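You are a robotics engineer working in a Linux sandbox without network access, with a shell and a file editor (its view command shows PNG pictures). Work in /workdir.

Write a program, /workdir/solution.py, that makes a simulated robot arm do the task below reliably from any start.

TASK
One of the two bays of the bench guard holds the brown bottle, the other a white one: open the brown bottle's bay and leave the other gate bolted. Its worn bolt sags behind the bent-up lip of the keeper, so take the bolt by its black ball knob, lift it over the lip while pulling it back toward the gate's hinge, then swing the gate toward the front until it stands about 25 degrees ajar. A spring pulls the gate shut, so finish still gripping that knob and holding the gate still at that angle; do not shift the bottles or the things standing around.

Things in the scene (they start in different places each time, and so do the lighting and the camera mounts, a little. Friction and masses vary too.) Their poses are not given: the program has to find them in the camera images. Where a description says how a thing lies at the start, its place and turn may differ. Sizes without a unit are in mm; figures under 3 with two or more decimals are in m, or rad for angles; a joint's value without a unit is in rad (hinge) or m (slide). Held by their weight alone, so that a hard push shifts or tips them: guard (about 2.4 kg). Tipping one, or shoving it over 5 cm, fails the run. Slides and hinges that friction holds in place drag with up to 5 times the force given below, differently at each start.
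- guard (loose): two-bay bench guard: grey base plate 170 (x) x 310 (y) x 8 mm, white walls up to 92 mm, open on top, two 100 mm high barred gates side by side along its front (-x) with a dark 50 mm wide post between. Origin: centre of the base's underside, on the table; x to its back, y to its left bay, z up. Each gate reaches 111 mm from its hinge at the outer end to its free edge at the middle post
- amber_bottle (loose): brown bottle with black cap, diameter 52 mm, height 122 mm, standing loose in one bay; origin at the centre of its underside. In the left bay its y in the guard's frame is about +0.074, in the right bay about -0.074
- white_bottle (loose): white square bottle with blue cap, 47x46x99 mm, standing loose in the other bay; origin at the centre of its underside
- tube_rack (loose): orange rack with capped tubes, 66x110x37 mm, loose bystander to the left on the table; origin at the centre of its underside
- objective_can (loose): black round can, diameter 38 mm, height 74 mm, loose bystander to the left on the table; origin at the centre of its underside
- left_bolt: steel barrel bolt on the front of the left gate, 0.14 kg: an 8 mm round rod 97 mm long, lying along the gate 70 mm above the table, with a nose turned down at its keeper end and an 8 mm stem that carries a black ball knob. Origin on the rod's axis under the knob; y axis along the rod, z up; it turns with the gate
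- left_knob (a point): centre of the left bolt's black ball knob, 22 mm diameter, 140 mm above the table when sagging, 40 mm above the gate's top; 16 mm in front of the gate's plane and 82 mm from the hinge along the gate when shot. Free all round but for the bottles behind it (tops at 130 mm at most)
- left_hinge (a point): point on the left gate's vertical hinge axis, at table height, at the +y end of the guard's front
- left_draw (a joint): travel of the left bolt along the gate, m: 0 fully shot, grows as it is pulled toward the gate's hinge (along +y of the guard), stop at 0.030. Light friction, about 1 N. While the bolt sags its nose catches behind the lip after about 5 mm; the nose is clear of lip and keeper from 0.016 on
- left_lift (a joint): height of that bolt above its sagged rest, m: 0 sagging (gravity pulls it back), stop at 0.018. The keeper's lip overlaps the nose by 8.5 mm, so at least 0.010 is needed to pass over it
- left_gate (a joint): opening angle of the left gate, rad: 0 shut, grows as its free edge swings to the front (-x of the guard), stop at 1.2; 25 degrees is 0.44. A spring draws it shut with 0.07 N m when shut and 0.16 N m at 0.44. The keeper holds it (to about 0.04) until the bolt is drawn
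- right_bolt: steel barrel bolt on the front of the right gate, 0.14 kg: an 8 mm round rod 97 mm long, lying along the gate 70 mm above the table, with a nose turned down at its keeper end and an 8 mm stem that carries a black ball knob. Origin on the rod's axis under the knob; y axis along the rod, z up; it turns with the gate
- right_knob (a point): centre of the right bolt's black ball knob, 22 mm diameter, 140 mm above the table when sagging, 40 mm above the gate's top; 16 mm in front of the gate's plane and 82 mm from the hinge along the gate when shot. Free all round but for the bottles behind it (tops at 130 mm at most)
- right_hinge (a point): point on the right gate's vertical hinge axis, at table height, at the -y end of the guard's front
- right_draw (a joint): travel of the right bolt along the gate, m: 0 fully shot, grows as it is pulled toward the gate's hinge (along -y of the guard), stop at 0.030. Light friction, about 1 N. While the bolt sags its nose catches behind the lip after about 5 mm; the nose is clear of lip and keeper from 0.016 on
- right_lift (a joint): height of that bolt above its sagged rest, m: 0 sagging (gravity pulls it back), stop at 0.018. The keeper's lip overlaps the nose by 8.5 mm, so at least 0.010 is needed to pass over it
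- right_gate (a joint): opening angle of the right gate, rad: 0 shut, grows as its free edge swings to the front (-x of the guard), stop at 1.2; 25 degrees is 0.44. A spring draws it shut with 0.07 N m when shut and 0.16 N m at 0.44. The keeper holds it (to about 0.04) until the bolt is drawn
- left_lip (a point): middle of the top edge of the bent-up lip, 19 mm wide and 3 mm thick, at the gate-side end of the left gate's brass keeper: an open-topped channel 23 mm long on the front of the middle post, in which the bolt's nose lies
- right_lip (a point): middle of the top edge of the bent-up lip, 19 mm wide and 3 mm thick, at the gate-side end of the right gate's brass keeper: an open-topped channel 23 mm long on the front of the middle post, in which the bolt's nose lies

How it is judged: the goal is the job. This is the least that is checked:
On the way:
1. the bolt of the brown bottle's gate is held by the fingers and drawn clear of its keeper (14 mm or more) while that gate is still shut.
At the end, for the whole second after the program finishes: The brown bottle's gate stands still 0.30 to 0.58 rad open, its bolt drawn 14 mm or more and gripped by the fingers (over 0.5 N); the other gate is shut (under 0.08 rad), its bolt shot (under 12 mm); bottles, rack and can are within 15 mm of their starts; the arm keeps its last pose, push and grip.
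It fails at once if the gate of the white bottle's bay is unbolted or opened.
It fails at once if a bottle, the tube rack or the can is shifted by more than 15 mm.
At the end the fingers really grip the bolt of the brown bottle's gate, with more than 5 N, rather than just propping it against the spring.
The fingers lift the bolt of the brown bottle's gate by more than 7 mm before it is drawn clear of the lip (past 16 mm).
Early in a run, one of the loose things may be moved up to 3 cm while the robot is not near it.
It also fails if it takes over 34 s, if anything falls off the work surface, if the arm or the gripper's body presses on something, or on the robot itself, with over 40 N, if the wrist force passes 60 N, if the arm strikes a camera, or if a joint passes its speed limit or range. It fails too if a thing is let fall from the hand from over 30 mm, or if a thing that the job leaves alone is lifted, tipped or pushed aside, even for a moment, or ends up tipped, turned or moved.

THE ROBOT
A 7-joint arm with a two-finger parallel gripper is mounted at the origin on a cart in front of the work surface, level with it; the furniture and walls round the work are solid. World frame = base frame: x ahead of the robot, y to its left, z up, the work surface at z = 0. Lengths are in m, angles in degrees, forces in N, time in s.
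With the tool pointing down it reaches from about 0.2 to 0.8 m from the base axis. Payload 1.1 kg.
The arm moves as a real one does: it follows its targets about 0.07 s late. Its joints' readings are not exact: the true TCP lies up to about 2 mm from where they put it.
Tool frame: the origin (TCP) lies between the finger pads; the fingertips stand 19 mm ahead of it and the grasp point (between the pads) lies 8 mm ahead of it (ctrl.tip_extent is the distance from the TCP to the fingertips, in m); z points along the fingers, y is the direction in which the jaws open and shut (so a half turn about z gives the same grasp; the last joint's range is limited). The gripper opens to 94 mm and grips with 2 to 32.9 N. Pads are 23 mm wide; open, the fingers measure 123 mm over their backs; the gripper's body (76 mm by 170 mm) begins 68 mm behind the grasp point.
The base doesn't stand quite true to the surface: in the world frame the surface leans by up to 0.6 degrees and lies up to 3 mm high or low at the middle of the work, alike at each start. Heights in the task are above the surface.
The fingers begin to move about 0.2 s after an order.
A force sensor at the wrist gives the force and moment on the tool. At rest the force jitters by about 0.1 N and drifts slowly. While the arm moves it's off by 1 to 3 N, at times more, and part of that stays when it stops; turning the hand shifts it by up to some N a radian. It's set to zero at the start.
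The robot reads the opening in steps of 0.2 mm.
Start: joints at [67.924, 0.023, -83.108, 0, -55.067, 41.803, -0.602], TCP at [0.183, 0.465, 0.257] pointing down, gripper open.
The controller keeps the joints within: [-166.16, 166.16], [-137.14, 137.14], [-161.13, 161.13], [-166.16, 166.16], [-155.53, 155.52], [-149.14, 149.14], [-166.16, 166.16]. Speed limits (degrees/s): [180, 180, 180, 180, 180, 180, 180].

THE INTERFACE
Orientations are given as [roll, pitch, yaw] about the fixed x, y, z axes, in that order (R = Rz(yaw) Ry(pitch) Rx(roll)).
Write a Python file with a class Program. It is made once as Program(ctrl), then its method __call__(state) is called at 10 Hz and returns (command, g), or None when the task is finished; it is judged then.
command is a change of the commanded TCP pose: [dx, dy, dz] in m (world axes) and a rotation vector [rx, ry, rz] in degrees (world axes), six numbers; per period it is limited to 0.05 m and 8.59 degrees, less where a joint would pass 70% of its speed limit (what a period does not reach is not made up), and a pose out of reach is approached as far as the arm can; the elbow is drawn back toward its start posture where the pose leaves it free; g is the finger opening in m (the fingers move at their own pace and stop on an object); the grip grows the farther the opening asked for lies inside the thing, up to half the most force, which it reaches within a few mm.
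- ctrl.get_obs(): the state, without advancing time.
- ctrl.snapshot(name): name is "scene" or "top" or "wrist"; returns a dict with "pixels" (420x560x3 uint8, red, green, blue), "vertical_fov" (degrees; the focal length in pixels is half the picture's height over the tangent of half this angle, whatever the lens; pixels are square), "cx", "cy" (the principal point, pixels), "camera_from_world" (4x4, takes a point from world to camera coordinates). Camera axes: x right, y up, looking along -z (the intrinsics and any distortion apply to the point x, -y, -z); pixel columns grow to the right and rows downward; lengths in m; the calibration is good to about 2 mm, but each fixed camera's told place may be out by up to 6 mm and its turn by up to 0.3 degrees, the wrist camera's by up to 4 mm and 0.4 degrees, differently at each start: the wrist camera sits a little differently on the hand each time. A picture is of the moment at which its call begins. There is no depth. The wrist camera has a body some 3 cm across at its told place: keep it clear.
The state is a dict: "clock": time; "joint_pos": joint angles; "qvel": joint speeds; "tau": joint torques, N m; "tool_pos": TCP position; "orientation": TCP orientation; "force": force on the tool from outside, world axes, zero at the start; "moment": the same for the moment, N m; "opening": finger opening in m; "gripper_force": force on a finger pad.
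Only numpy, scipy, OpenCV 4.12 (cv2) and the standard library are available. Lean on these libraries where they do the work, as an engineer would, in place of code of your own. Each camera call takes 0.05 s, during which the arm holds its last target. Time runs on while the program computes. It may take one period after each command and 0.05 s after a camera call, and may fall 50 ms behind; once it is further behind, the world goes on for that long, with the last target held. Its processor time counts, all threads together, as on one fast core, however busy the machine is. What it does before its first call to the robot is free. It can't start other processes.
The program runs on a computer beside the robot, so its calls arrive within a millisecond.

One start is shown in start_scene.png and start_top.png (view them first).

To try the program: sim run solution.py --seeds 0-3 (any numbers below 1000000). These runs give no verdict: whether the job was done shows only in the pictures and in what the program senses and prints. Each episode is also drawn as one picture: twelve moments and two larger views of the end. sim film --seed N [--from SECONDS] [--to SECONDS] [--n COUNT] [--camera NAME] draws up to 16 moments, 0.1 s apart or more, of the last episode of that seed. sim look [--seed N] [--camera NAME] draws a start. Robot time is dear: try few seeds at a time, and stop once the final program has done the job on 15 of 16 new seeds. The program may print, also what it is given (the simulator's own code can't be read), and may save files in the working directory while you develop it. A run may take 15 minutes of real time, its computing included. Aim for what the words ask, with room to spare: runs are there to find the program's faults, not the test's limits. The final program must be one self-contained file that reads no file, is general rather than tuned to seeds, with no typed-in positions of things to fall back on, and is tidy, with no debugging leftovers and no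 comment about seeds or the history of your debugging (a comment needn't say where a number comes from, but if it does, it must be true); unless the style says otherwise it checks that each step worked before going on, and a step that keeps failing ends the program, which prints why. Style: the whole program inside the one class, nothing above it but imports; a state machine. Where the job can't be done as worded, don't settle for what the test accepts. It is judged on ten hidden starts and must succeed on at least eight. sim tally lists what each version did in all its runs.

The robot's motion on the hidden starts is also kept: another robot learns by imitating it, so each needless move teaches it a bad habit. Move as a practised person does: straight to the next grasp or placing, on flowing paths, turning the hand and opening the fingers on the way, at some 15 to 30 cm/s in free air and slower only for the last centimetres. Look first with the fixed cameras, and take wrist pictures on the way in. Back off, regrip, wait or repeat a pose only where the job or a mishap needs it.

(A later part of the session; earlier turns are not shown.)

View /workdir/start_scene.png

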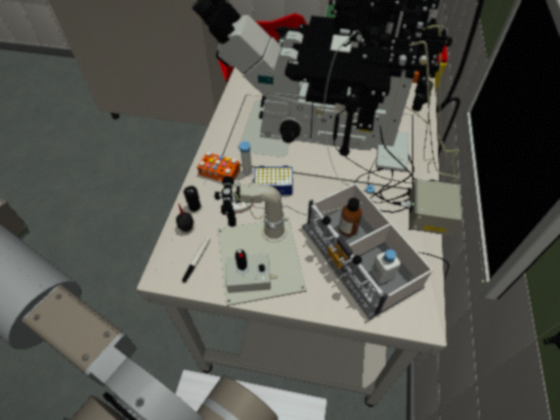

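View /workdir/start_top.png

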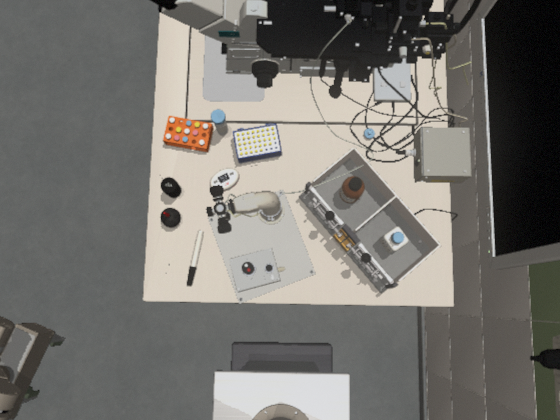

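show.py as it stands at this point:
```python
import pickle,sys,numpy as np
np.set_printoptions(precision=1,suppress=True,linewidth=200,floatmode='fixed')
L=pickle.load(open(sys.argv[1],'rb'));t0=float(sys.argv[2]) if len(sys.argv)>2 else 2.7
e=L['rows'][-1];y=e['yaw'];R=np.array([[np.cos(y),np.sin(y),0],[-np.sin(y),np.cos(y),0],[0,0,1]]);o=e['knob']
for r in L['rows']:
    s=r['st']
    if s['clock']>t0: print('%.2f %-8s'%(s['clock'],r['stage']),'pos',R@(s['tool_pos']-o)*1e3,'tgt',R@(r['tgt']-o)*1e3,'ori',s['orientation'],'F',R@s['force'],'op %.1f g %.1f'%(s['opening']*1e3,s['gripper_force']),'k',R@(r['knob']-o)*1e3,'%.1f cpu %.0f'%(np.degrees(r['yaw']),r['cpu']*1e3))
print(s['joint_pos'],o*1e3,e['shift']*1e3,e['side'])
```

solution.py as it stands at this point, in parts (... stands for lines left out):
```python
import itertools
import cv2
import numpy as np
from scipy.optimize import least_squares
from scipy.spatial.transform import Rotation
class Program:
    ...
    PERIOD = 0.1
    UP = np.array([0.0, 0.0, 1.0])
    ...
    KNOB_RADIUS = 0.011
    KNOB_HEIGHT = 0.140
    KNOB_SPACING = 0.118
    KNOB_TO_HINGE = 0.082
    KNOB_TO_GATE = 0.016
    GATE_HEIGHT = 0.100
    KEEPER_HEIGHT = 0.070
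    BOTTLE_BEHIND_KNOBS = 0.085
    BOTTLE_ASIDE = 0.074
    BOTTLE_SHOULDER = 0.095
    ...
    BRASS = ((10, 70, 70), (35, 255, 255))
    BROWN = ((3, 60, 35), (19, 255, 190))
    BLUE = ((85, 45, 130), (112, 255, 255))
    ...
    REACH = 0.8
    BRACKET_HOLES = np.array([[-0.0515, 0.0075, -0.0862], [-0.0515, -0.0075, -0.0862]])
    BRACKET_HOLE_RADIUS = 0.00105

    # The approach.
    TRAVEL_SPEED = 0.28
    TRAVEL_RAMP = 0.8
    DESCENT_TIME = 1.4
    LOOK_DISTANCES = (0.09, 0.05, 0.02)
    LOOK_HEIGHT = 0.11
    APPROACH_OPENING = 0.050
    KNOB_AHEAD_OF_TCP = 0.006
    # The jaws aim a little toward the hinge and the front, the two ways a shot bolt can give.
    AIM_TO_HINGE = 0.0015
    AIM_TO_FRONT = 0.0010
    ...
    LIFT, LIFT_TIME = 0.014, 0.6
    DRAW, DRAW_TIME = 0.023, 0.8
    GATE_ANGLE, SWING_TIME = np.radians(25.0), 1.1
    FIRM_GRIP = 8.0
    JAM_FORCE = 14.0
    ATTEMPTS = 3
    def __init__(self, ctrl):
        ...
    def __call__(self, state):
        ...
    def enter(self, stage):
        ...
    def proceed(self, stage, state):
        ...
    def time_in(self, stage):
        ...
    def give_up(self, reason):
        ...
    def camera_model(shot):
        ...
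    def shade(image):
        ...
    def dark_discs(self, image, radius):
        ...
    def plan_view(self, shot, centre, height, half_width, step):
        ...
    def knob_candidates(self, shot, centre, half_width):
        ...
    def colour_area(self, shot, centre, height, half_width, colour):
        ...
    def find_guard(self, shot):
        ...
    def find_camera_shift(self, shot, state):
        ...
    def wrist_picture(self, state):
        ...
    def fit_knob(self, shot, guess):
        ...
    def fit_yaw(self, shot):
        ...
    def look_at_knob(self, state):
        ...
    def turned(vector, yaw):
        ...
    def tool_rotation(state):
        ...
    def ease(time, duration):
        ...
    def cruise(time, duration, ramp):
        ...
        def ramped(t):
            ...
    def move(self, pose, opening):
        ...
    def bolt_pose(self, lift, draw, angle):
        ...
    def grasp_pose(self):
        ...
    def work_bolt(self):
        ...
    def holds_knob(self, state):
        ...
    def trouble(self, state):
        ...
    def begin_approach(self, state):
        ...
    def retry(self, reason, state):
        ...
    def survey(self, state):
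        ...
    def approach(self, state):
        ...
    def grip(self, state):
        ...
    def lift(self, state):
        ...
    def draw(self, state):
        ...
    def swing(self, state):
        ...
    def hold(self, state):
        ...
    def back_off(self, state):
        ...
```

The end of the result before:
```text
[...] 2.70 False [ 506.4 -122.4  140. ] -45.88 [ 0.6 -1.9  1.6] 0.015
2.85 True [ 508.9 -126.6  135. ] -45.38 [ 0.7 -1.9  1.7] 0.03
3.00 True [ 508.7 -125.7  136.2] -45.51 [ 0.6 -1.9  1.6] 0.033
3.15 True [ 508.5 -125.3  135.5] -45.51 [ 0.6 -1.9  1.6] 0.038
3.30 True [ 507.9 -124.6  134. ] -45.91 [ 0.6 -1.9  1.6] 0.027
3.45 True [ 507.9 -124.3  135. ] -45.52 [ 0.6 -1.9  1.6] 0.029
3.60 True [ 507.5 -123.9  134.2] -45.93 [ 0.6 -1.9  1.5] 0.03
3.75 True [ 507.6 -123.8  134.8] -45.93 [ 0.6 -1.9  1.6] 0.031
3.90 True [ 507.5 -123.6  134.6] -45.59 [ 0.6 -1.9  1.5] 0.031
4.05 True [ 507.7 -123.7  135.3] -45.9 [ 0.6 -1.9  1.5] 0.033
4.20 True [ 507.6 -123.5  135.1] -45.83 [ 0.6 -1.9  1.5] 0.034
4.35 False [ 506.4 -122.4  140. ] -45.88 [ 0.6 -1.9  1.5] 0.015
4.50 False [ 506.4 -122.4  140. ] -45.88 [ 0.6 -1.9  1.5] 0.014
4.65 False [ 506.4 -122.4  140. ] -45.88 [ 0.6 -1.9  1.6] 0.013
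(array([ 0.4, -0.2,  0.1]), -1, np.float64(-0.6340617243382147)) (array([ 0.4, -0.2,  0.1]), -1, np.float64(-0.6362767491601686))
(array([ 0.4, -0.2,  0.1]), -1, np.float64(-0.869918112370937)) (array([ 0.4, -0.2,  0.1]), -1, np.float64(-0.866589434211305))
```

```bash
cd /workdir; sed -i 's/LOOK_DISTANCES = (0.09, 0.05, 0.02)/LOOK_DISTANCES = (0.09, 0.045, 0.015)/' solution.py; cat solution.py dev_tail.py > dev.py; sim run dev.py --seeds 4-5; for f in $(ls data/run_* | tail -2); do python3 show.py $f; done
```

```text
seed 4: ran (16.3 s)
  peaks (forces smoothed over 0.04 s; joint_speed as a share of its limit): {'wrist_N': 7.41, 'joint_speed': 0.27}
  printed:
    Trying again after 'lift': the hand did not get there
    data/run_1799215763782.pkl side -1 hold t=14.85
seed 5: ran (8.75 s)
  peaks (forces smoothed over 0.04 s; joint_speed as a share of its limit): {'wrist_N': 5.21, 'joint_speed': 0.23}
  printed:
    data/run_1799215755443.pkl side 1 hold t=7.30
seed 4 drawn, picture: /workdir/pics/film_5_4.png
seed 5 drawn, picture: /workdir/pics/film_5_5.png
2 run
2.80 approach pos [-52.6  12.7 114.6] tgt [-18.6   6.0  99.5] ori [180.0  -0.0 134.3] F [0.3 0.8 0.5] op 50.1 g 0.0 k [ 2.0 -0.7 -0.1] -45.6 cpu 0
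2.90 approach pos [-32.8   8.4 107.8] tgt [-8.3  3.2 88.1] ori [179.9   0.1 134.2] F [2.5 0.7 0.0] op 50.1 g 0.0 k [ 0.5 -0.5 -1.3] -45.6 cpu 23
3.05 approach pos [-17.5   3.8  96.2] tgt [-2.7  1.7 75.5] ori [-179.9   -0.1  134.2] F [ 1.0 -0.1 -0.5] op 50.1 g 0.0 k [ 0.5 -0.5 -1.3] -45.6 cpu 0
3.15 approach pos [-7.0  3.3 86.9] tgt [-0.9  1.3 62.6] ori [179.8   0.2 134.3] F [ 2.1 -1.2  0.2] op 50.1 g 0.0 k [0.0 0.0 0.0] -46.0 cpu 24
3.30 approach pos [-0.3  3.2 75.1] tgt [-0.8  1.4 49.8] ori [179.7   0.4 134.2] F [ 0.9 -0.1  2.8] op 50.1 g 0.0 k [0.0 0.0 0.0] -46.0 cpu 0
3.40 approach pos [ 0.3  3.0 61.7] tgt [-0.9  1.4 37.6] ori [179.8   0.4 134.2] F [ 1.1 -0.5 -0.3] op 50.1 g 0.0 k [0.0 0.0 0.0] -46.0 cpu 0
3.50 approach pos [-0.8  2.3 47.0] tgt [-0.9  1.5 26.8] ori [179.9   0.1 134.2] F [ 0.9 -0.8 -0.9] op 50.1 g 0.0 k [0.0 0.0 0.0] -46.0 cpu 0
3.60 approach pos [-1.2  2.0 34.4] tgt [-1.0  1.5 17.8] ori [180.0   0.1 134.2] F [-0.0  0.0 -0.3] op 50.1 g 0.0 k [0.0 0.0 0.0] -46.0 cpu 0
3.70 approach pos [-1.1  1.7 24.0] tgt [-1.0  1.5 11.2] ori [-180.0    0.1  134.1] F [ 0.9  0.9 -0.2] op 50.1 g 0.0 k [0.0 0.0 0.0] -46.0 cpu 0
3.80 approach pos [-1.1  1.5 15.8] tgt [-1.0  1.5  7.2] ori [-180.0    0.1  134.1] F [ 1.7 -0.2 -0.4] op 50.1 g 0.0 k [0.0 0.0 0.0] -46.0 cpu 0
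3.90 grip     pos [-1.1  1.5 10.1] tgt [-1.0  1.5  6.0] ori [-180.0    0.1  134.0] F [ 0.7  0.4 -0.8] op 50.1 g 0.0 k [0.0 0.0 0.0] -46.0 cpu 0
4.00 grip     pos [-1.1  1.5  7.2] tgt [-1.0  1.5  6.0] ori [-180.0    0.1  134.0] F [ 1.2  0.3 -0.0] op 50.1 g 0.0 k [0.0 0.0 0.0] -46.0 cpu 0
4.10 grip     pos [-1.0  1.6  6.8] tgt [-1.0  1.5  6.0] ori [-180.0    0.1  134.0] F [ 1.1 -0.0  0.5] op 50.1 g 0.0 k [0.0 0.0 0.0] -46.0 cpu 0
4.20 grip     pos [-0.9  1.6  6.7] tgt [-1.0  1.5  6.0] ori [-180.0    0.1  134.0] F [ 1.1 -0.1  0.3] op 37.4 g 0.0 k [0.0 0.0 0.0] -46.0 cpu 0
4.30 lift     pos [-0.8  1.9  6.8] tgt [-1.0  1.5  6.9] ori [180.0   0.1 134.0] F [-0.3  2.4  0.1] op 21.0 g 16.5 k [0.0 0.0 0.0] -46.0 cpu 0
4.40 lift     pos [-0.7  1.8  6.8] tgt [-1.0  1.5  9.5] ori [180.0   0.1 134.0] F [ 0.3  2.4 -0.2] op 20.8 g 16.4 k [0.0 0.0 0.0] -46.0 cpu 0
4.50 lift     pos [-0.7  1.8  6.8] tgt [-1.0  1.5 13.0] ori [180.0   0.1 134.0] F [ 0.3  2.4 -0.4] op 20.8 g 16.5 k [0.0 0.0 0.0] -46.0 cpu 0
4.60 lift     pos [-1.1  1.6  6.9] tgt [-1.0  1.5 16.5] ori [-180.0    0.1  134.0] F [ 3.6  4.4 -1.5] op 20.8 g 16.4 k [0.0 0.0 0.0] -46.0 cpu 0
4.70 lift     pos [-1.1  1.6  9.3] tgt [-1.0  1.5 19.1] ori [-179.9   -0.1  134.0] F [ 3.2  4.1 -1.5] op 20.8 g 16.5 k [0.0 0.0 0.0] -46.0 cpu 0
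4.80 draw     pos [-1.1  1.6 13.9] tgt [-1.0  2.3 20.0] ori [-179.9   -0.1  134.0] F [ 2.6  3.4 -2.3] op 20.8 g 16.4 k [0.0 0.0 0.0] -46.0 cpu 0
4.90 draw     pos [-1.0  1.6 17.8] tgt [-1.0  4.6 20.0] ori [-179.9   -0.0  134.0] F [ 1.8  2.9 -1.6] op 20.8 g 16.4 k [0.0 0.0 0.0] -46.0 cpu 0
5.00 draw     pos [-1.0  1.6 19.6] tgt [-1.0  8.1 20.0] ori [-179.9   -0.0  133.9] F [ 0.8  1.4 -1.5] op 20.8 g 16.4 k [0.0 0.0 0.0] -46.0 cpu 0
5.10 draw     pos [-1.1  1.9 21.3] tgt [-1.0 12.2 20.0] ori [-179.8   -0.1  133.7] F [ 0.2 -3.3 -1.3] op 20.8 g 16.5 k [0.0 0.0 0.0] -46.0 cpu 0
5.20 draw     pos [-1.0  4.9 23.1] tgt [-1.0 16.4 20.0] ori [-179.8    0.1  133.7] F [ 1.0 -4.4 -0.7] op 20.8 g 16.5 k [0.0 0.0 0.0] -46.0 cpu 1
5.30 draw     pos [-1.5  9.9 22.9] tgt [-1.0 19.9 20.0] ori [-179.8    0.1  133.8] F [ 2.1 -4.7 -1.7] op 20.8 g 16.5 k [0.0 0.0 0.0] -46.0 cpu 0
5.40 draw     pos [-1.3 15.1 22.0] tgt [-1.0 22.2 20.0] ori [-179.8    0.1  133.9] F [ 1.3 -4.0 -1.6] op 20.8 g 16.4 k [0.0 0.0 0.0] -46.0 cpu 0
5.50 swing    pos [-1.2 19.2 21.3] tgt [-1.5 23.2 20.0] ori [-179.8    0.1  134.0] F [ 1.4 -4.5 -1.3] op 20.8 g 16.4 k [0.0 0.0 0.0] -46.0 cpu 0
5.60 swing    pos [-1.3 21.6 20.9] tgt [-3.0 23.6 20.0] ori [-179.8    0.1  133.8] F [ 2.0 -4.0 -1.5] op 20.8 g 16.4 k [0.0 0.0 0.0] -46.0 cpu 0
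5.70 swing    pos [-1.9 22.7 20.8] tgt [-5.4 24.4 20.0] ori [-179.8    0.1  132.9] F [ 1.2 -4.4 -1.1] op 20.8 g 16.4 k [0.0 0.0 0.0] -46.0 cpu 0
5.80 swing    pos [-2.9 24.0 20.8] tgt [-8.4 25.6 20.0] ori [-179.8    0.1  131.2] F [-1.2 -5.0 -0.3] op 20.8 g 16.4 k [0.0 0.0 0.0] -46.0 cpu 0
5.90 swing    pos [-4.3 26.0 20.8] tgt [-11.7  27.2  20.0] ori [-179.8    0.1  128.7] F [-1.1 -4.2 -0.4] op 20.8 g 16.4 k [0.0 0.0 0.0] -46.0 cpu 0
6.00 swing    pos [-7.0 27.7 20.7] tgt [-15.0  29.0  20.0] ori [-179.8    0.1  125.5] F [-0.3 -3.8 -0.9] op 20.8 g 16.4 k [0.0 0.0 0.0] -46.0 cpu 0
6.10 swing    pos [-10.1  29.5  20.7] tgt [-18.1  31.0  20.0] ori [-179.8    0.1  122.1] F [-1.2 -3.8 -1.3] op 20.8 g 16.4 k [0.0 0.0 0.0] -46.0 cpu 1
6.20 swing    pos [-13.4  31.5  20.7] tgt [-20.7  32.8  20.0] ori [-179.8    0.2  118.6] F [-0.9 -4.5 -1.2] op 20.8 g 16.4 k [0.0 0.0 0.0] -46.0 cpu 0
6.30 swing    pos [-16.4  33.4  20.7] tgt [-22.7  34.3  20.0] ori [-179.8    0.2  115.4] F [-1.7 -4.5 -1.7] op 20.8 g 16.4 k [0.0 0.0 0.0] -46.0 cpu 0
6.40 swing    pos [-18.9  35.2  20.8] tgt [-23.9  35.4  20.0] ori [-179.8    0.2  112.6] F [-1.2 -3.9 -1.6] op 20.8 g 16.4 k [0.0 0.0 0.0] -46.0 cpu 0
6.50 swing    pos [-20.6  36.6  20.8] tgt [-24.3  35.7  20.0] ori [-179.8    0.2  110.6] F [-0.0 -3.4 -1.3] op 20.8 g 16.4 k [0.0 0.0 0.0] -46.0 cpu 0
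6.60 hold     pos [-21.7  37.5  20.7] tgt [-24.3  35.7  20.0] ori [-179.9    0.2  109.5] F [-0.3 -3.6 -1.3] op 20.8 g 16.4 k [0.0 0.0 0.0] -46.0 cpu 0
6.70 hold     pos [-22.3  37.8  20.8] tgt [-24.3  35.7  20.0] ori [179.9   0.2 109.1] F [ 1.3 -2.6 -1.0] op 20.8 g 16.5 k [0.0 0.0 0.0] -46.0 cpu 0
6.80 hold     pos [-22.4  37.9  21.3] tgt [-24.3  35.7  20.0] ori [179.8   0.2 109.1] F [ 2.5 -2.0 -1.3] op 20.8 g 16.4 k [0.0 0.0 0.0] -46.0 cpu 1
6.90 hold     pos [-22.5  37.9  21.6] tgt [-24.3  35.7  20.0] ori [179.7   0.3 109.1] F [ 3.2 -1.2 -1.5] op 20.8 g 16.4 k [0.0 0.0 0.0] -46.0 cpu 0
7.00 hold     pos [-22.6  37.9  21.7] tgt [-24.3  35.7  20.0] ori [179.7   0.3 109.1] F [ 4.5  0.2 -1.4] op 20.8 g 16.4 k [0.0 0.0 0.0] -46.0 cpu 0
7.10 hold     pos [-22.7  37.9  21.8] tgt [-24.3  35.7  20.0] ori [179.7   0.3 109.1] F [ 5.4  0.8 -1.4] op 20.8 g 16.4 k [0.0 0.0 0.0] -46.0 cpu 0
7.20 hold     pos [-22.8  37.9  21.8] tgt [-24.3  35.7  20.0] ori [179.6   0.3 109.1] F [ 6.1  1.5 -1.1] op 20.8 g 16.4 k [0.0 0.0 0.0] -46.0 cpu 0
7.30 hold     pos [-23.2  37.7  21.6] tgt [-24.3  35.7  20.0] ori [179.7   0.2 109.1] F [ 5.9  1.3 -1.1] op 20.8 g 16.5 k [0.0 0.0 0.0] -46.0 cpu 0
[ -9.4   6.0 -89.4  -0.1 -49.9  34.3  61.5] [ 507.7 -124.0  134.6] [ 0.6 -1.9  1.6] 1
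2.75 approach pos [-78.0  25.9 119.0] tgt [-35.6  12.9 107.9] ori [179.9   0.1 131.8] F [-0.5  0.8  0.9] op 50.1 g 0.0 k [1.8 2.9 2.2] -48.6 cpu 45
2.90 approach pos [-54.2  16.7 113.3] tgt [-18.8   7.5  98.5] ori [180.0   0.0 131.2] F [-2.1  2.1  1.6] op 50.1 g 0.0 k [1.8 2.9 2.2] -48.6 cpu 0
3.00 approach pos [-33.6  11.1 106.5] tgt [-8.3  3.9 87.4] ori [179.9   0.1 131.2] F [-0.8  2.0 -0.4] op 50.1 g 0.0 k [0.9 2.8 1.3] -48.2 cpu 24
3.15 approach pos [-18.1   5.6  95.1] tgt [-2.6  1.9 75.1] ori [-180.0   -0.1  131.3] F [-1.2  1.5  1.4] op 50.1 g 0.0 k [0.9 2.8 1.3] -48.2 cpu 0
3.25 approach pos [-7.1  4.0 86.2] tgt [-0.9  1.3 62.3] ori [179.9   0.3 131.5] F [-0.3  2.1 -0.8] op 50.1 g 0.0 k [0.3 2.8 1.3] -48.5 cpu 25
3.40 approach pos [-0.1  3.2 74.8] tgt [-0.7  1.3 49.6] ori [179.8   0.5 131.6] F [0.3 2.4 1.2] op 50.1 g 0.0 k [0.3 2.8 1.3] -48.5 cpu 0
3.50 approach pos [ 0.5  2.7 61.4] tgt [-0.7  1.3 37.7] ori [179.8   0.4 131.5] F [-0.7  1.6  0.1] op 50.1 g 0.0 k [0.3 2.8 1.3] -48.5 cpu 0
3.60 approach pos [-0.6  2.2 46.9] tgt [-0.7  1.3 27.1] ori [179.9   0.2 131.5] F [-0.9  2.8  0.2] op 50.1 g 0.0 k [0.3 2.8 1.3] -48.5 cpu 0
3.70 approach pos [-1.0  2.0 34.6] tgt [-0.7  1.3 18.4] ori [180.0   0.1 131.5] F [-0.7  1.1  0.1] op 50.1 g 0.0 k [0.3 2.8 1.3] -48.5 cpu 0
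3.80 approach pos [-1.1  1.9 24.5] tgt [-0.7  1.3 12.0] ori [180.0   0.1 131.5] F [-0.2  1.3  0.1] op 50.1 g 0.0 k [0.3 2.8 1.3] -48.5 cpu 1
3.90 approach pos [-1.1  1.9 16.5] tgt [-0.7  1.3  8.3] ori [180.0   0.1 131.5] F [-0.8  0.8 -1.2] op 50.1 g 0.0 k [0.3 2.8 1.3] -48.5 cpu 0
4.00 grip     pos [-1.1  1.8 11.1] tgt [-0.7  1.3  7.3] ori [180.0   0.1 131.5] F [-0.0  0.6 -0.5] op 50.1 g 0.0 k [0.3 2.8 1.3] -48.5 cpu 0
4.10 grip     pos [-0.9  1.5  8.4] tgt [-0.7  1.3  7.3] ori [-180.0    0.1  131.5] F [-0.3  1.2 -0.5] op 50.1 g 0.0 k [0.3 2.8 1.3] -48.5 cpu 1
4.20 grip     pos [-0.7  1.6  8.1] tgt [-0.7  1.3  7.3] ori [-180.0    0.1  131.5] F [-0.2  1.2  0.2] op 50.1 g 0.0 k [0.3 2.8 1.3] -48.5 cpu 0
4.30 grip     pos [-0.7  1.6  8.1] tgt [-0.7  1.3  7.3] ori [-180.0    0.1  131.5] F [-0.2  1.2  0.1] op 37.4 g 0.0 k [0.3 2.8 1.3] -48.5 cpu 0
4.40 lift     pos [-0.4  1.9  8.1] tgt [-0.7  1.3  8.2] ori [180.0   0.2 131.5] F [-1.0  4.5 -0.2] op 21.0 g 16.5 k [0.3 2.8 1.3] -48.5 cpu 0
4.50 lift     pos [-0.4  1.9  8.1] tgt [-0.7  1.3 10.8] ori [180.0   0.2 131.5] F [-1.3  4.9 -0.5] op 20.8 g 16.4 k [0.3 2.8 1.3] -48.5 cpu 0
4.60 lift     pos [-0.4  1.9  8.1] tgt [-0.7  1.3 14.3] ori [180.0   0.2 131.5] F [-1.0  5.0 -0.8] op 20.8 g 16.5 k [0.3 2.8 1.3] -48.5 cpu 0
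4.70 lift     pos [-0.6  1.8  8.2] tgt [-0.7  1.3 17.8] ori [-180.0    0.1  131.5] F [ 3.0  7.4 -3.3] op 20.8 g 16.4 k [0.3 2.8 1.3] -48.5 cpu 0
4.80 lift     pos [-0.7  1.8 10.0] tgt [-0.7  1.3 20.4] ori [-179.9    0.0  131.5] F [ 2.2  6.9 -2.7] op 20.8 g 16.4 k [0.3 2.8 1.3] -48.5 cpu 0
4.90 lift     pos [-0.7  1.8 12.1] tgt [-0.7  1.3 21.3] ori [-179.9   -0.1  131.5] F [ 1.9  7.3 -3.1] op 20.8 g 16.5 k [0.3 2.8 1.3] -48.5 cpu 0
5.00 lift     pos [-0.7  1.8 14.3] tgt [-0.7  1.3 21.3] ori [-179.9   -0.1  131.5] F [ 1.1  6.7 -2.3] op 20.8 g 16.5 k [0.3 2.8 1.3] -48.5 cpu 0
5.10 lift     pos [-0.7  1.8 15.0] tgt [-0.7  1.3 21.3] ori [-179.9   -0.1  131.5] F [ 1.0  6.8 -2.4] op 20.8 g 16.5 k [0.3 2.8 1.3] -48.5 cpu 0
5.20 lift     pos [-0.7  1.8 15.0] tgt [-0.7  1.3 21.3] ori [-179.9   -0.1  131.5] F [ 1.1  6.7 -2.2] op 20.8 g 16.5 k [0.3 2.8 1.3] -48.5 cpu 0
5.30 lift     pos [-0.7  1.7 15.0] tgt [-0.7  1.3 21.3] ori [-179.9   -0.1  131.5] F [ 1.2  6.8 -2.3] op 20.8 g 16.5 k [0.3 2.8 1.3] -48.5 cpu 0
5.40 lift     pos [-0.7  1.7 15.0] tgt [-0.7  1.3 21.3] ori [-179.9   -0.1  131.5] F [ 1.2  6.8 -2.4] op 20.8 g 16.4 k [0.3 2.8 1.3] -48.5 cpu 0
5.50 lift     pos [-0.7  1.8 15.1] tgt [-0.7  1.3 21.3] ori [-179.9   -0.1  131.5] F [ 1.3  6.8 -2.3] op 20.8 g 16.4 k [0.3 2.8 1.3] -48.5 cpu 0
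5.60 lift     pos [-0.7  1.8 15.1] tgt [-0.7  1.3 21.3] ori [-179.9   -0.1  131.5] F [ 1.2  6.9 -2.3] op 20.8 g 16.5 k [0.3 2.8 1.3] -48.5 cpu 0
5.70 lift     pos [-0.7  1.7 15.1] tgt [-0.7  1.3 21.3] ori [-179.9   -0.1  131.5] F [ 1.4  6.8 -2.3] op 20.8 g 16.5 k [0.3 2.8 1.3] -48.5 cpu 0
5.80 lift     pos [-0.7  1.8 15.1] tgt [-0.7  1.3 21.3] ori [-179.9   -0.1  131.5] F [ 1.4  6.8 -2.4] op 20.8 g 16.4 k [0.3 2.8 1.3] -48.5 cpu 0
5.90 lift     pos [-0.7  1.8 15.1] tgt [-0.7  1.3 21.3] ori [-179.9   -0.1  131.5] F [ 1.5  6.8 -2.3] op 20.8 g 16.4 k [0.3 2.8 1.3] -48.5 cpu 0
6.00 lift     pos [-0.7  1.8 15.1] tgt [-0.7  1.3 21.3] ori [-179.9   -0.1  131.5] F [ 1.4  6.9 -2.4] op 20.8 g 16.5 k [0.3 2.8 1.3] -48.5 cpu 0
6.10 lift     pos [-0.7  1.7 15.1] tgt [-0.7  1.3 21.3] ori [-179.9   -0.1  131.5] F [ 1.3  6.9 -2.3] op 20.8 g 16.4 k [0.3 2.8 1.3] -48.5 cpu 0
6.20 lift     pos [-0.7  1.8 15.1] tgt [-0.7  1.3 21.3] ori [-179.9   -0.1  131.5] F [ 1.5  7.0 -2.2] op 20.8 g 16.4 k [0.3 2.8 1.3] -48.5 cpu 0
6.30 lift     pos [-0.7  1.7 15.1] tgt [-0.7  1.3 21.3] ori [-179.9   -0.1  131.5] F [ 1.5  6.9 -2.3] op 20.8 g 16.5 k [0.3 2.8 1.3] -48.5 cpu 0
6.40 lift     pos [-0.7  1.7 15.0] tgt [-0.7  1.3 21.3] ori [-179.9   -0.1  131.5] F [ 1.6  6.9 -2.2] op 20.8 g 16.4 k [0.3 2.8 1.3] -48.5 cpu 0
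6.50 lift     pos [-0.7  1.7 15.0] tgt [-0.7  1.3 21.3] ori [-179.9   -0.1  131.5] F [ 1.5  7.0 -2.3] op 20.8 g 16.5 k [0.3 2.8 1.3] -48.5 cpu 0
6.60 lift     pos [-0.7  1.8 15.1] tgt [-0.7  1.3 21.3] ori [-179.9   -0.1  131.5] F [ 1.5  7.0 -2.2] op 20.8 g 16.5 k [0.3 2.8 1.3] -48.5 cpu 0
6.70 lift     pos [-0.7  1.8 15.0] tgt [-0.7  1.3 21.3] ori [-179.9   -0.1  131.5] F [ 1.6  6.9 -2.2] op 20.8 g 16.5 k [0.3 2.8 1.3] -48.5 cpu 0
6.80 lift     pos [-0.7  1.7 15.1] tgt [-0.7  1.3 21.3] ori [-179.9   -0.1  131.5] F [ 1.5  6.9 -2.2] op 20.8 g 16.5 k [0.3 2.8 1.3] -48.5 cpu 0
6.90 lift     pos [-0.7  1.7 15.1] tgt [-0.7  1.3 21.3] ori [-179.9   -0.1  131.5] F [ 1.5  7.0 -2.3] op 20.8 g 16.5 k [0.3 2.8 1.3] -48.5 cpu 0
7.00 lift     pos [-0.7  1.7 15.1] tgt [-0.7  1.3 21.3] ori [-179.9   -0.1  131.5] F [ 1.6  6.8 -2.3] op 20.8 g 16.5 k [0.3 2.8 1.3] -48.5 cpu 0
7.10 lift     pos [-0.7  1.8 15.1] tgt [-0.7  1.3 21.3] ori [-179.9   -0.1  131.5] F [ 1.6  6.8 -2.1] op 20.8 g 16.4 k [0.3 2.8 1.3] -48.5 cpu 0
7.20 lift     pos [-0.7  1.7 15.1] tgt [-0.7  1.3 21.3] ori [-179.9   -0.1  131.5] F [ 1.6  6.9 -2.2] op 20.8 g 16.5 k [0.3 2.8 1.3] -48.5 cpu 0
7.30 lift     pos [-0.7  1.7 15.1] tgt [-0.7  1.3 21.3] ori [-179.9   -0.1  131.5] F [ 1.6  6.9 -2.2] op 20.8 g 16.4 k [0.3 2.8 1.3] -48.5 cpu 0
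7.40 back_off pos [-0.7  1.8 15.1] tgt [-0.7  1.3 21.0] ori [-179.9   -0.1  131.5] F [ 1.6  6.9 -2.2] op 20.8 g 16.5 k [0.3 2.8 1.3] -48.5 cpu 0
7.50 back_off pos [-0.7  1.7 15.1] tgt [-0.7  1.3 20.0] ori [-179.9   -0.1  131.5] F [ 1.5  6.9 -2.2] op 20.8 g 16.5 k [0.3 2.8 1.3] -48.5 cpu 0
7.60 back_off pos [-0.7  1.7 15.0] tgt [-0.7  1.3 18.4] ori [-179.9   -0.1  131.5] F [ 1.6  7.0 -2.2] op 20.8 g 16.5 k [0.3 2.8 1.3] -48.5 cpu 0
7.70 back_off pos [-0.7  1.7 15.1] tgt [-0.7  1.3 16.5] ori [-179.9   -0.1  131.5] F [ 1.6  6.9 -2.3] op 20.8 g 16.5 k [0.3 2.8 1.3] -48.5 cpu 0
7.80 back_off pos [-0.7  1.7 15.1] tgt [-0.7  1.3 14.3] ori [-179.9   -0.1  131.5] F [ 1.3  6.9 -2.0] op 20.8 g 16.4 k [0.3 2.8 1.3] -48.5 cpu 0
7.90 back_off pos [-0.5  1.8 15.0] tgt [-0.7  1.3 12.1] ori [-179.9   -0.1  131.5] F [-0.9  5.7 -1.3] op 20.8 g 16.5 k [0.3 2.8 1.3] -48.5 cpu 0
8.00 back_off pos [-0.5  1.8 13.9] tgt [-0.7  1.3 10.2] ori [-180.0    0.0  131.5] F [-0.8  5.8 -0.8] op 20.8 g 16.5 k [0.3 2.8 1.3] -48.5 cpu 0
8.10 back_off pos [-0.5  1.8 12.3] tgt [-0.7  1.3  8.6] ori [-180.0    0.1  131.5] F [ 0.1  5.3 -0.8] op 20.8 g 16.5 k [0.3 2.8 1.3] -48.5 cpu 0
8.20 back_off pos [-0.5  1.8 10.9] tgt [-0.7  1.3  7.7] ori [180.0   0.1 131.5] F [ 0.4  5.7 -0.5] op 20.8 g 16.5 k [0.3 2.8 1.3] -48.5 cpu 0
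8.30 back_off pos [-0.5  1.8  9.8] tgt [-0.7  1.3  7.3] ori [180.0   0.2 131.5] F [-0.2  6.1  0.2] op 20.8 g 16.4 k [0.3 2.8 1.3] -48.5 cpu 0
8.40 back_off pos [-0.5  1.8  9.2] tgt [-0.7  1.3  7.3] ori [180.0   0.2 131.5] F [-0.2  5.8 -0.1] op 20.8 g 16.5 k [0.3 2.8 1.3] -48.5 cpu 0
8.50 back_off pos [-0.5  1.8  9.0] tgt [-0.7  1.3  7.3] ori [180.0   0.2 131.5] F [-0.1  5.8  0.0] op 20.8 g 16.4 k [0.3 2.8 1.3] -48.5 cpu 0
8.60 back_off pos [-0.5  1.8  9.0] tgt [-0.7  1.3  7.3] ori [180.0   0.2 131.5] F [0.0 5.8 0.1] op 20.8 g 16.5 k [0.3 2.8 1.3] -48.5 cpu 0
8.70 back_off pos [-0.8  1.6  8.7] tgt [-0.7  1.3  7.3] ori [180.0   0.2 131.4] F [-0.4  1.9 -0.2] op 33.5 g 0.0 k [0.3 2.8 1.3] -48.5 cpu 1
8.80 back_off pos [-1.0  1.5  8.5] tgt [-0.7  1.3 10.0] ori [-180.0    0.1  131.4] F [-0.2  1.5 -0.0] op 47.5 g 0.0 k [0.3 2.8 1.3] -48.5 cpu 1
8.90 back_off pos [-1.0  1.5  8.5] tgt [-0.7  1.3 17.8] ori [-180.0    0.1  131.4] F [-0.3  1.3 -0.0] op 49.7 g 0.0 k [0.3 2.8 1.3] -48.5 cpu 0
9.00 back_off pos [-2.8  0.7  8.8] tgt [-0.7  1.3 30.0] ori [-179.8   -0.2  131.4] F [-0.1  1.6 -1.1] op 49.9 g 0.0 k [0.3 2.8 1.3] -48.5 cpu 0
9.10 back_off pos [-4.2  0.1 15.5] tgt [-0.7  1.3 45.3] ori [-179.6   -0.6  131.4] F [0.2 1.3 0.4] op 50.1 g 0.0 k [0.3 2.8 1.3] -48.5 cpu 0
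9.20 back_off pos [-2.6  0.7 31.2] tgt [-0.7  1.3 62.3] ori [-179.7   -0.4  131.4] F [-1.4  1.2  0.8] op 50.1 g 0.0 k [0.3 2.8 1.3] -48.5 cpu 0
9.30 back_off pos [-1.3  1.3 50.2] tgt [-0.7  1.3 79.3] ori [-179.9   -0.1  131.4] F [0.1 2.2 0.0] op 50.1 g 0.0 k [0.3 2.8 1.3] -48.5 cpu 0
9.40 back_off pos [-0.7  1.6 69.0] tgt [-0.7  1.3 94.6] ori [-180.0    0.1  131.4] F [-1.3  1.4  0.1] op 50.1 g 0.0 k [0.3 2.8 1.3] -48.5 cpu 1
9.50 back_off pos [-0.5  1.7 86.2] tgt [ -0.7   1.3 106.8] ori [-180.0    0.1  131.4] F [-0.0  1.1 -0.0] op 50.1 g 0.0 k [0.3 2.8 1.3] -48.5 cpu 0
9.60 back_off pos [ -0.3   1.7 100.8] tgt [ -0.7   1.3 114.6] ori [180.0   0.2 131.4] F [-0.4  1.4  0.7] op 50.1 g 0.0 k [0.3 2.8 1.3] -48.5 cpu 0
9.70 approach pos [ -0.3   1.7 111.4] tgt [ -0.7   1.3 114.6] ori [180.0   0.2 131.4] F [-0.2  0.9  0.8] op 50.1 g 0.0 k [0.2 0.1 0.8] -48.3 cpu 28
9.85 approach pos [ -0.2   1.8 116.4] tgt [ -0.7   1.3 114.6] ori [180.0   0.2 131.4] F [ 0.1  1.1 -0.2] op 50.1 g 0.0 k [ 0.0  0.0 -0.1] -48.2 cpu 31
10.00 approach pos [ -0.3   1.7 116.4] tgt [ -0.7   1.2 114.6] ori [180.0   0.2 131.5] F [-0.1  1.2  0.1] op 50.1 g 0.0 k [0.0 0.0 0.0] -48.1 cpu 23
10.15 approach pos [ -0.3   1.7 116.4] tgt [ -0.7   1.1 114.6] ori [180.0   0.2 131.5] F [-0.3  1.2 -0.1] op 50.1 g 0.0 k [0.0 0.0 0.0] -48.1 cpu 0
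10.25 approach pos [ -0.3   1.7 116.4] tgt [ -0.7   0.9 114.6] ori [180.0   0.2 131.5] F [-0.2  1.4 -0.0] op 50.1 g 0.0 k [0.0 0.0 0.0] -48.1 cpu 0
10.35 approach pos [ -0.3   1.7 116.5] tgt [ -0.8   0.6 114.6] ori [180.0   0.2 131.6] F [-0.2  1.4 -0.2] op 50.1 g 0.0 k [0.0 0.0 0.0] -48.1 cpu 0
10.45 approach pos [ -0.3   1.7 116.4] tgt [ -0.8   0.3 114.6] ori [180.0   0.2 131.7] F [-0.3  1.1 -0.1] op 50.1 g 0.0 k [0.0 0.0 0.0] -48.1 cpu 0
10.55 approach pos [ -0.7   1.6 116.4] tgt [ -0.8  -0.1 114.6] ori [-180.0    0.2  131.8] F [-0.4  1.1  0.1] op 50.1 g 0.0 k [0.0 0.0 0.0] -48.1 cpu 0
10.65 approach pos [ -0.5   1.0 116.4] tgt [ -0.9  -0.4 113.3] ori [-180.0    0.1  131.8] F [-0.3  1.0 -0.1] op 50.1 g 0.0 k [0.0 0.0 0.0] -48.1 cpu 0
10.75 approach pos [ -0.6   0.2 116.2] tgt [ -0.9  -0.7 109.2] ori [-180.0    0.1  131.8] F [-0.0  0.9 -0.2] op 50.1 g 0.0 k [0.0 0.0 0.0] -48.1 cpu 0
10.85 approach pos [ -1.1  -0.4 113.7] tgt [ -0.9  -1.0 102.8] ori [-180.0    0.1  131.9] F [-0.5  1.4  0.1] op 50.1 g 0.0 k [0.0 0.0 0.0] -48.1 cpu 0
10.95 approach pos [ -2.1  -1.1 108.2] tgt [-1.0 -1.2 94.2] ori [-179.9   -0.0  131.9] F [0.0 2.1 0.4] op 50.1 g 0.0 k [0.0 0.0 0.0] -48.1 cpu 0
11.05 approach pos [ -2.3  -1.4 101.1] tgt [-1.0 -1.4 83.9] ori [-179.9    0.0  131.9] F [-1.3  1.7  0.8] op 50.1 g 0.0 k [0.0 0.0 0.0] -48.1 cpu 0
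11.15 approach pos [-1.7 -1.4 92.8] tgt [-1.0 -1.5 72.4] ori [180.0   0.2 131.9] F [0.1 1.4 0.6] op 50.1 g 0.0 k [0.0 0.0 0.0] -48.1 cpu 0
11.25 approach pos [-1.3 -1.3 83.2] tgt [-1.0 -1.5 60.3] ori [179.9   0.4 131.9] F [-0.7  1.1 -0.1] op 50.1 g 0.0 k [0.0 0.0 0.0] -48.1 cpu 0
11.35 approach pos [-1.1 -1.3 71.1] tgt [-1.0 -1.5 48.2] ori [179.9   0.4 131.9] F [-1.0  0.5 -0.5] op 50.1 g 0.0 k [0.0 0.0 0.0] -48.1 cpu 0
11.45 approach pos [-1.2 -1.3 57.7] tgt [-1.0 -1.5 36.7] ori [180.0   0.2 131.9] F [-0.7  2.7 -0.4] op 50.1 g 0.0 k [0.0 0.0 0.0] -48.1 cpu 0
11.55 approach pos [-1.3 -1.3 45.0] tgt [-1.0 -1.5 26.4] ori [-180.0    0.1  131.9] F [-1.0  1.6 -0.5] op 50.1 g 0.0 k [0.0 0.0 0.0] -48.1 cpu 0
11.65 approach pos [-1.3 -1.4 33.5] tgt [-1.0 -1.5 17.8] ori [-180.0    0.1  131.9] F [-0.3  2.1 -0.4] op 50.1 g 0.0 k [0.0 0.0 0.0] -48.1 cpu 1
11.75 approach pos [-1.3 -1.3 23.6] tgt [-1.0 -1.5 11.4] ori [-180.0    0.1  131.9] F [-0.5  2.2 -0.5] op 50.1 g 0.0 k [0.0 0.0 0.0] -48.1 cpu 0
11.85 approach pos [-1.3 -1.3 15.8] tgt [-1.0 -1.5  7.4] ori [-180.0    0.1  131.9] F [0.0 0.7 0.3] op 50.1 g 0.0 k [0.0 0.0 0.0] -48.1 cpu 0
11.95 grip     pos [-1.3 -1.4 10.3] tgt [-1.0 -1.5  6.0] ori [-180.0    0.1  131.9] F [-0.3  1.1  0.7] op 50.1 g 0.0 k [0.0 0.0 0.0] -48.1 cpu 0
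12.05 grip     pos [-1.3 -1.3  7.3] tgt [-1.0 -1.5  6.0] ori [-180.0    0.1  131.9] F [-0.2  1.1 -0.1] op 50.1 g 0.0 k [0.0 0.0 0.0] -48.1 cpu 0
12.15 grip     pos [-1.1 -1.3  6.7] tgt [-1.0 -1.5  6.0] ori [-180.0    0.1  131.9] F [-0.2  1.4  0.0] op 50.1 g 0.0 k [0.0 0.0 0.0] -48.1 cpu 0
12.25 grip     pos [-1.1 -1.2  6.7] tgt [-1.0 -1.5  6.0] ori [-180.0    0.1  131.9] F [-0.4  1.8 -0.2] op 37.4 g 0.0 k [0.0 0.0 0.0] -48.1 cpu 0
12.35 lift     pos [-0.5  0.0  6.8] tgt [-1.0 -1.5  6.9] ori [179.8   0.2 131.9] F [ 2.0 -2.9 -0.4] op 21.0 g 16.5 k [0.0 0.0 0.0] -48.1 cpu 0
12.45 lift     pos [-0.4 -0.0  6.8] tgt [-1.0 -1.5  9.5] ori [179.8   0.2 131.9] F [-0.1  0.2 -1.0] op 20.8 g 16.5 k [0.0 0.0 0.0] -48.1 cpu 0
12.55 lift     pos [-0.6 -0.1  6.8] tgt [-1.0 -1.5 13.0] ori [179.8   0.2 131.9] F [ 2.1  1.5 -1.5] op 20.8 g 16.5 k [0.0 0.0 0.0] -48.1 cpu 0
12.65 lift     pos [-1.0 -0.2  7.0] tgt [-1.0 -1.5 16.5] ori [179.9   0.1 131.9] F [ 4.1  4.5 -2.6] op 20.8 g 16.5 k [0.0 0.0 0.0] -48.1 cpu 2
12.75 lift     pos [-1.3 -0.3  9.4] tgt [-1.0 -1.5 19.1] ori [179.9  -0.1 131.9] F [ 3.0  4.5 -2.5] op 20.8 g 16.5 k [0.0 0.0 0.0] -48.1 cpu 0
12.85 lift     pos [-1.4 -0.3 12.4] tgt [-1.0 -1.5 20.0] ori [179.9  -0.1 131.9] F [ 3.2  4.6 -2.5] op 20.8 g 16.4 k [0.0 0.0 0.0] -48.1 cpu 0
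12.95 draw     pos [-1.6 -0.4 15.0] tgt [-1.0 -2.3 20.0] ori [180.0  -0.2 131.9] F [ 2.9  4.5 -1.8] op 20.8 g 16.5 k [0.0 0.0 0.0] -48.1 cpu 0
13.05 draw     pos [-1.8 -0.4 17.4] tgt [-1.0 -4.6 20.0] ori [179.9  -0.1 131.9] F [ 2.3  5.0 -1.1] op 20.8 g 16.5 k [0.0 0.0 0.0] -48.1 cpu 0
13.15 draw     pos [-1.8 -1.2 19.1] tgt [-1.0 -8.1 20.0] ori [179.9  -0.0 132.0] F [ 2.0  5.4 -1.8] op 20.8 g 16.4 k [0.0 0.0 0.0] -48.1 cpu 1
13.25 draw     pos [-1.3 -3.7 20.9] tgt [ -1.0 -12.2  20.0] ori [179.9   0.1 132.0] F [ 0.9  5.8 -1.5] op 20.8 g 16.5 k [0.0 0.0 0.0] -48.1 cpu 0
13.35 draw     pos [-0.4 -7.8 23.0] tgt [ -1.0 -16.4  20.0] ori [179.9   0.2 131.9] F [-2.4  4.9 -0.8] op 20.8 g 16.4 k [0.0 0.0 0.0] -48.1 cpu 1
13.45 draw     pos [ -0.4 -12.2  23.5] tgt [ -1.0 -19.9  20.0] ori [179.9   0.2 131.9] F [-0.2  5.8 -0.8] op 20.8 g 16.5 k [0.0 0.0 0.0] -48.1 cpu 0
13.55 draw     pos [ -0.5 -16.9  22.8] tgt [ -1.0 -22.2  20.0] ori [180.0   0.2 131.9] F [ 0.6  5.2 -1.3] op 20.8 g 16.5 k [0.0 0.0 0.0] -48.1 cpu 1
13.65 swing    pos [ -0.5 -20.4  22.0] tgt [ -1.5 -23.2  20.0] ori [180.0   0.2 131.9] F [ 0.5  5.3 -1.4] op 20.8 g 16.5 k [0.0 0.0 0.0] -48.1 cpu 0
13.75 swing    pos [ -0.7 -22.3  21.6] tgt [ -3.0 -23.6  20.0] ori [180.0   0.2 132.1] F [ 1.5  4.9 -1.4] op 20.8 g 16.5 k [0.0 0.0 0.0] -48.1 cpu 1
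13.85 swing    pos [ -1.6 -23.1  21.3] tgt [ -5.4 -24.4  20.0] ori [180.0   0.2 133.0] F [ 1.9  5.4 -1.3] op 20.8 g 16.5 k [0.0 0.0 0.0] -48.1 cpu 0
13.95 swing    pos [ -3.4 -23.8  21.1] tgt [ -8.4 -25.6  20.0] ori [-180.0    0.2  134.8] F [ 2.1  4.9 -1.6] op 20.8 g 16.4 k [0.0 0.0 0.0] -48.1 cpu 0
14.05 swing    pos [ -5.8 -24.9  21.1] tgt [-11.7 -27.2  20.0] ori [-180.0    0.2  137.4] F [ 1.7  5.2 -1.3] op 20.8 g 16.4 k [0.0 0.0 0.0] -48.1 cpu 0
14.15 swing    pos [ -8.7 -26.3  21.2] tgt [-15.0 -29.0  20.0] ori [-179.9    0.2  140.5] F [ 2.7  4.8 -1.5] op 20.8 g 16.4 k [0.0 0.0 0.0] -48.1 cpu 0
14.25 swing    pos [-11.8 -28.1  21.3] tgt [-18.1 -31.0  20.0] ori [-179.9    0.3  144.0] F [ 3.6  3.9 -2.1] op 20.8 g 16.4 k [0.0 0.0 0.0] -48.1 cpu 0
14.35 swing    pos [-14.7 -30.0  21.4] tgt [-20.7 -32.8  20.0] ori [-179.9    0.3  147.4] F [ 3.0  3.0 -1.8] op 20.8 g 16.4 k [0.0 0.0 0.0] -48.1 cpu 0
14.45 swing    pos [-17.4 -31.9  21.5] tgt [-22.7 -34.3  20.0] ori [-179.9    0.4  150.7] F [ 5.3  2.6 -0.6] op 20.8 g 16.4 k [0.0 0.0 0.0] -48.1 cpu 0
14.55 swing    pos [-19.5 -33.7  21.6] tgt [-23.9 -35.4  20.0] ori [-179.8    0.4  153.4] F [ 4.4  2.9 -1.0] op 20.8 g 16.4 k [0.0 0.0 0.0] -48.1 cpu 0
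14.65 swing    pos [-21.0 -35.1  21.7] tgt [-24.3 -35.7  20.0] ori [-179.8    0.4  155.4] F [ 4.5  3.1 -1.3] op 20.8 g 16.4 k [0.0 0.0 0.0] -48.1 cpu 0
14.75 hold     pos [-22.1 -35.9  21.8] tgt [-24.3 -35.7  20.0] ori [-179.8    0.4  156.5] F [ 4.4  3.3 -1.5] op 20.8 g 16.4 k [0.0 0.0 0.0] -48.1 cpu 1
14.85 hold     pos [-22.3 -36.1  21.8] tgt [-24.3 -35.7  20.0] ori [-179.8    0.4  156.8] F [ 4.5  2.9 -1.1] op 20.8 g 16.5 k [0.0 0.0 0.0] -48.1 cpu 0
[ -28.0   -8.7 -103.1   -0.2  -55.0   30.2   -4.8] [ 428.1 -193.3  135.2] [-0.4 -0.7  3.3] -1
```

View /workdir/pics/film_5_5.png

View /workdir/pics/film_5_4.png

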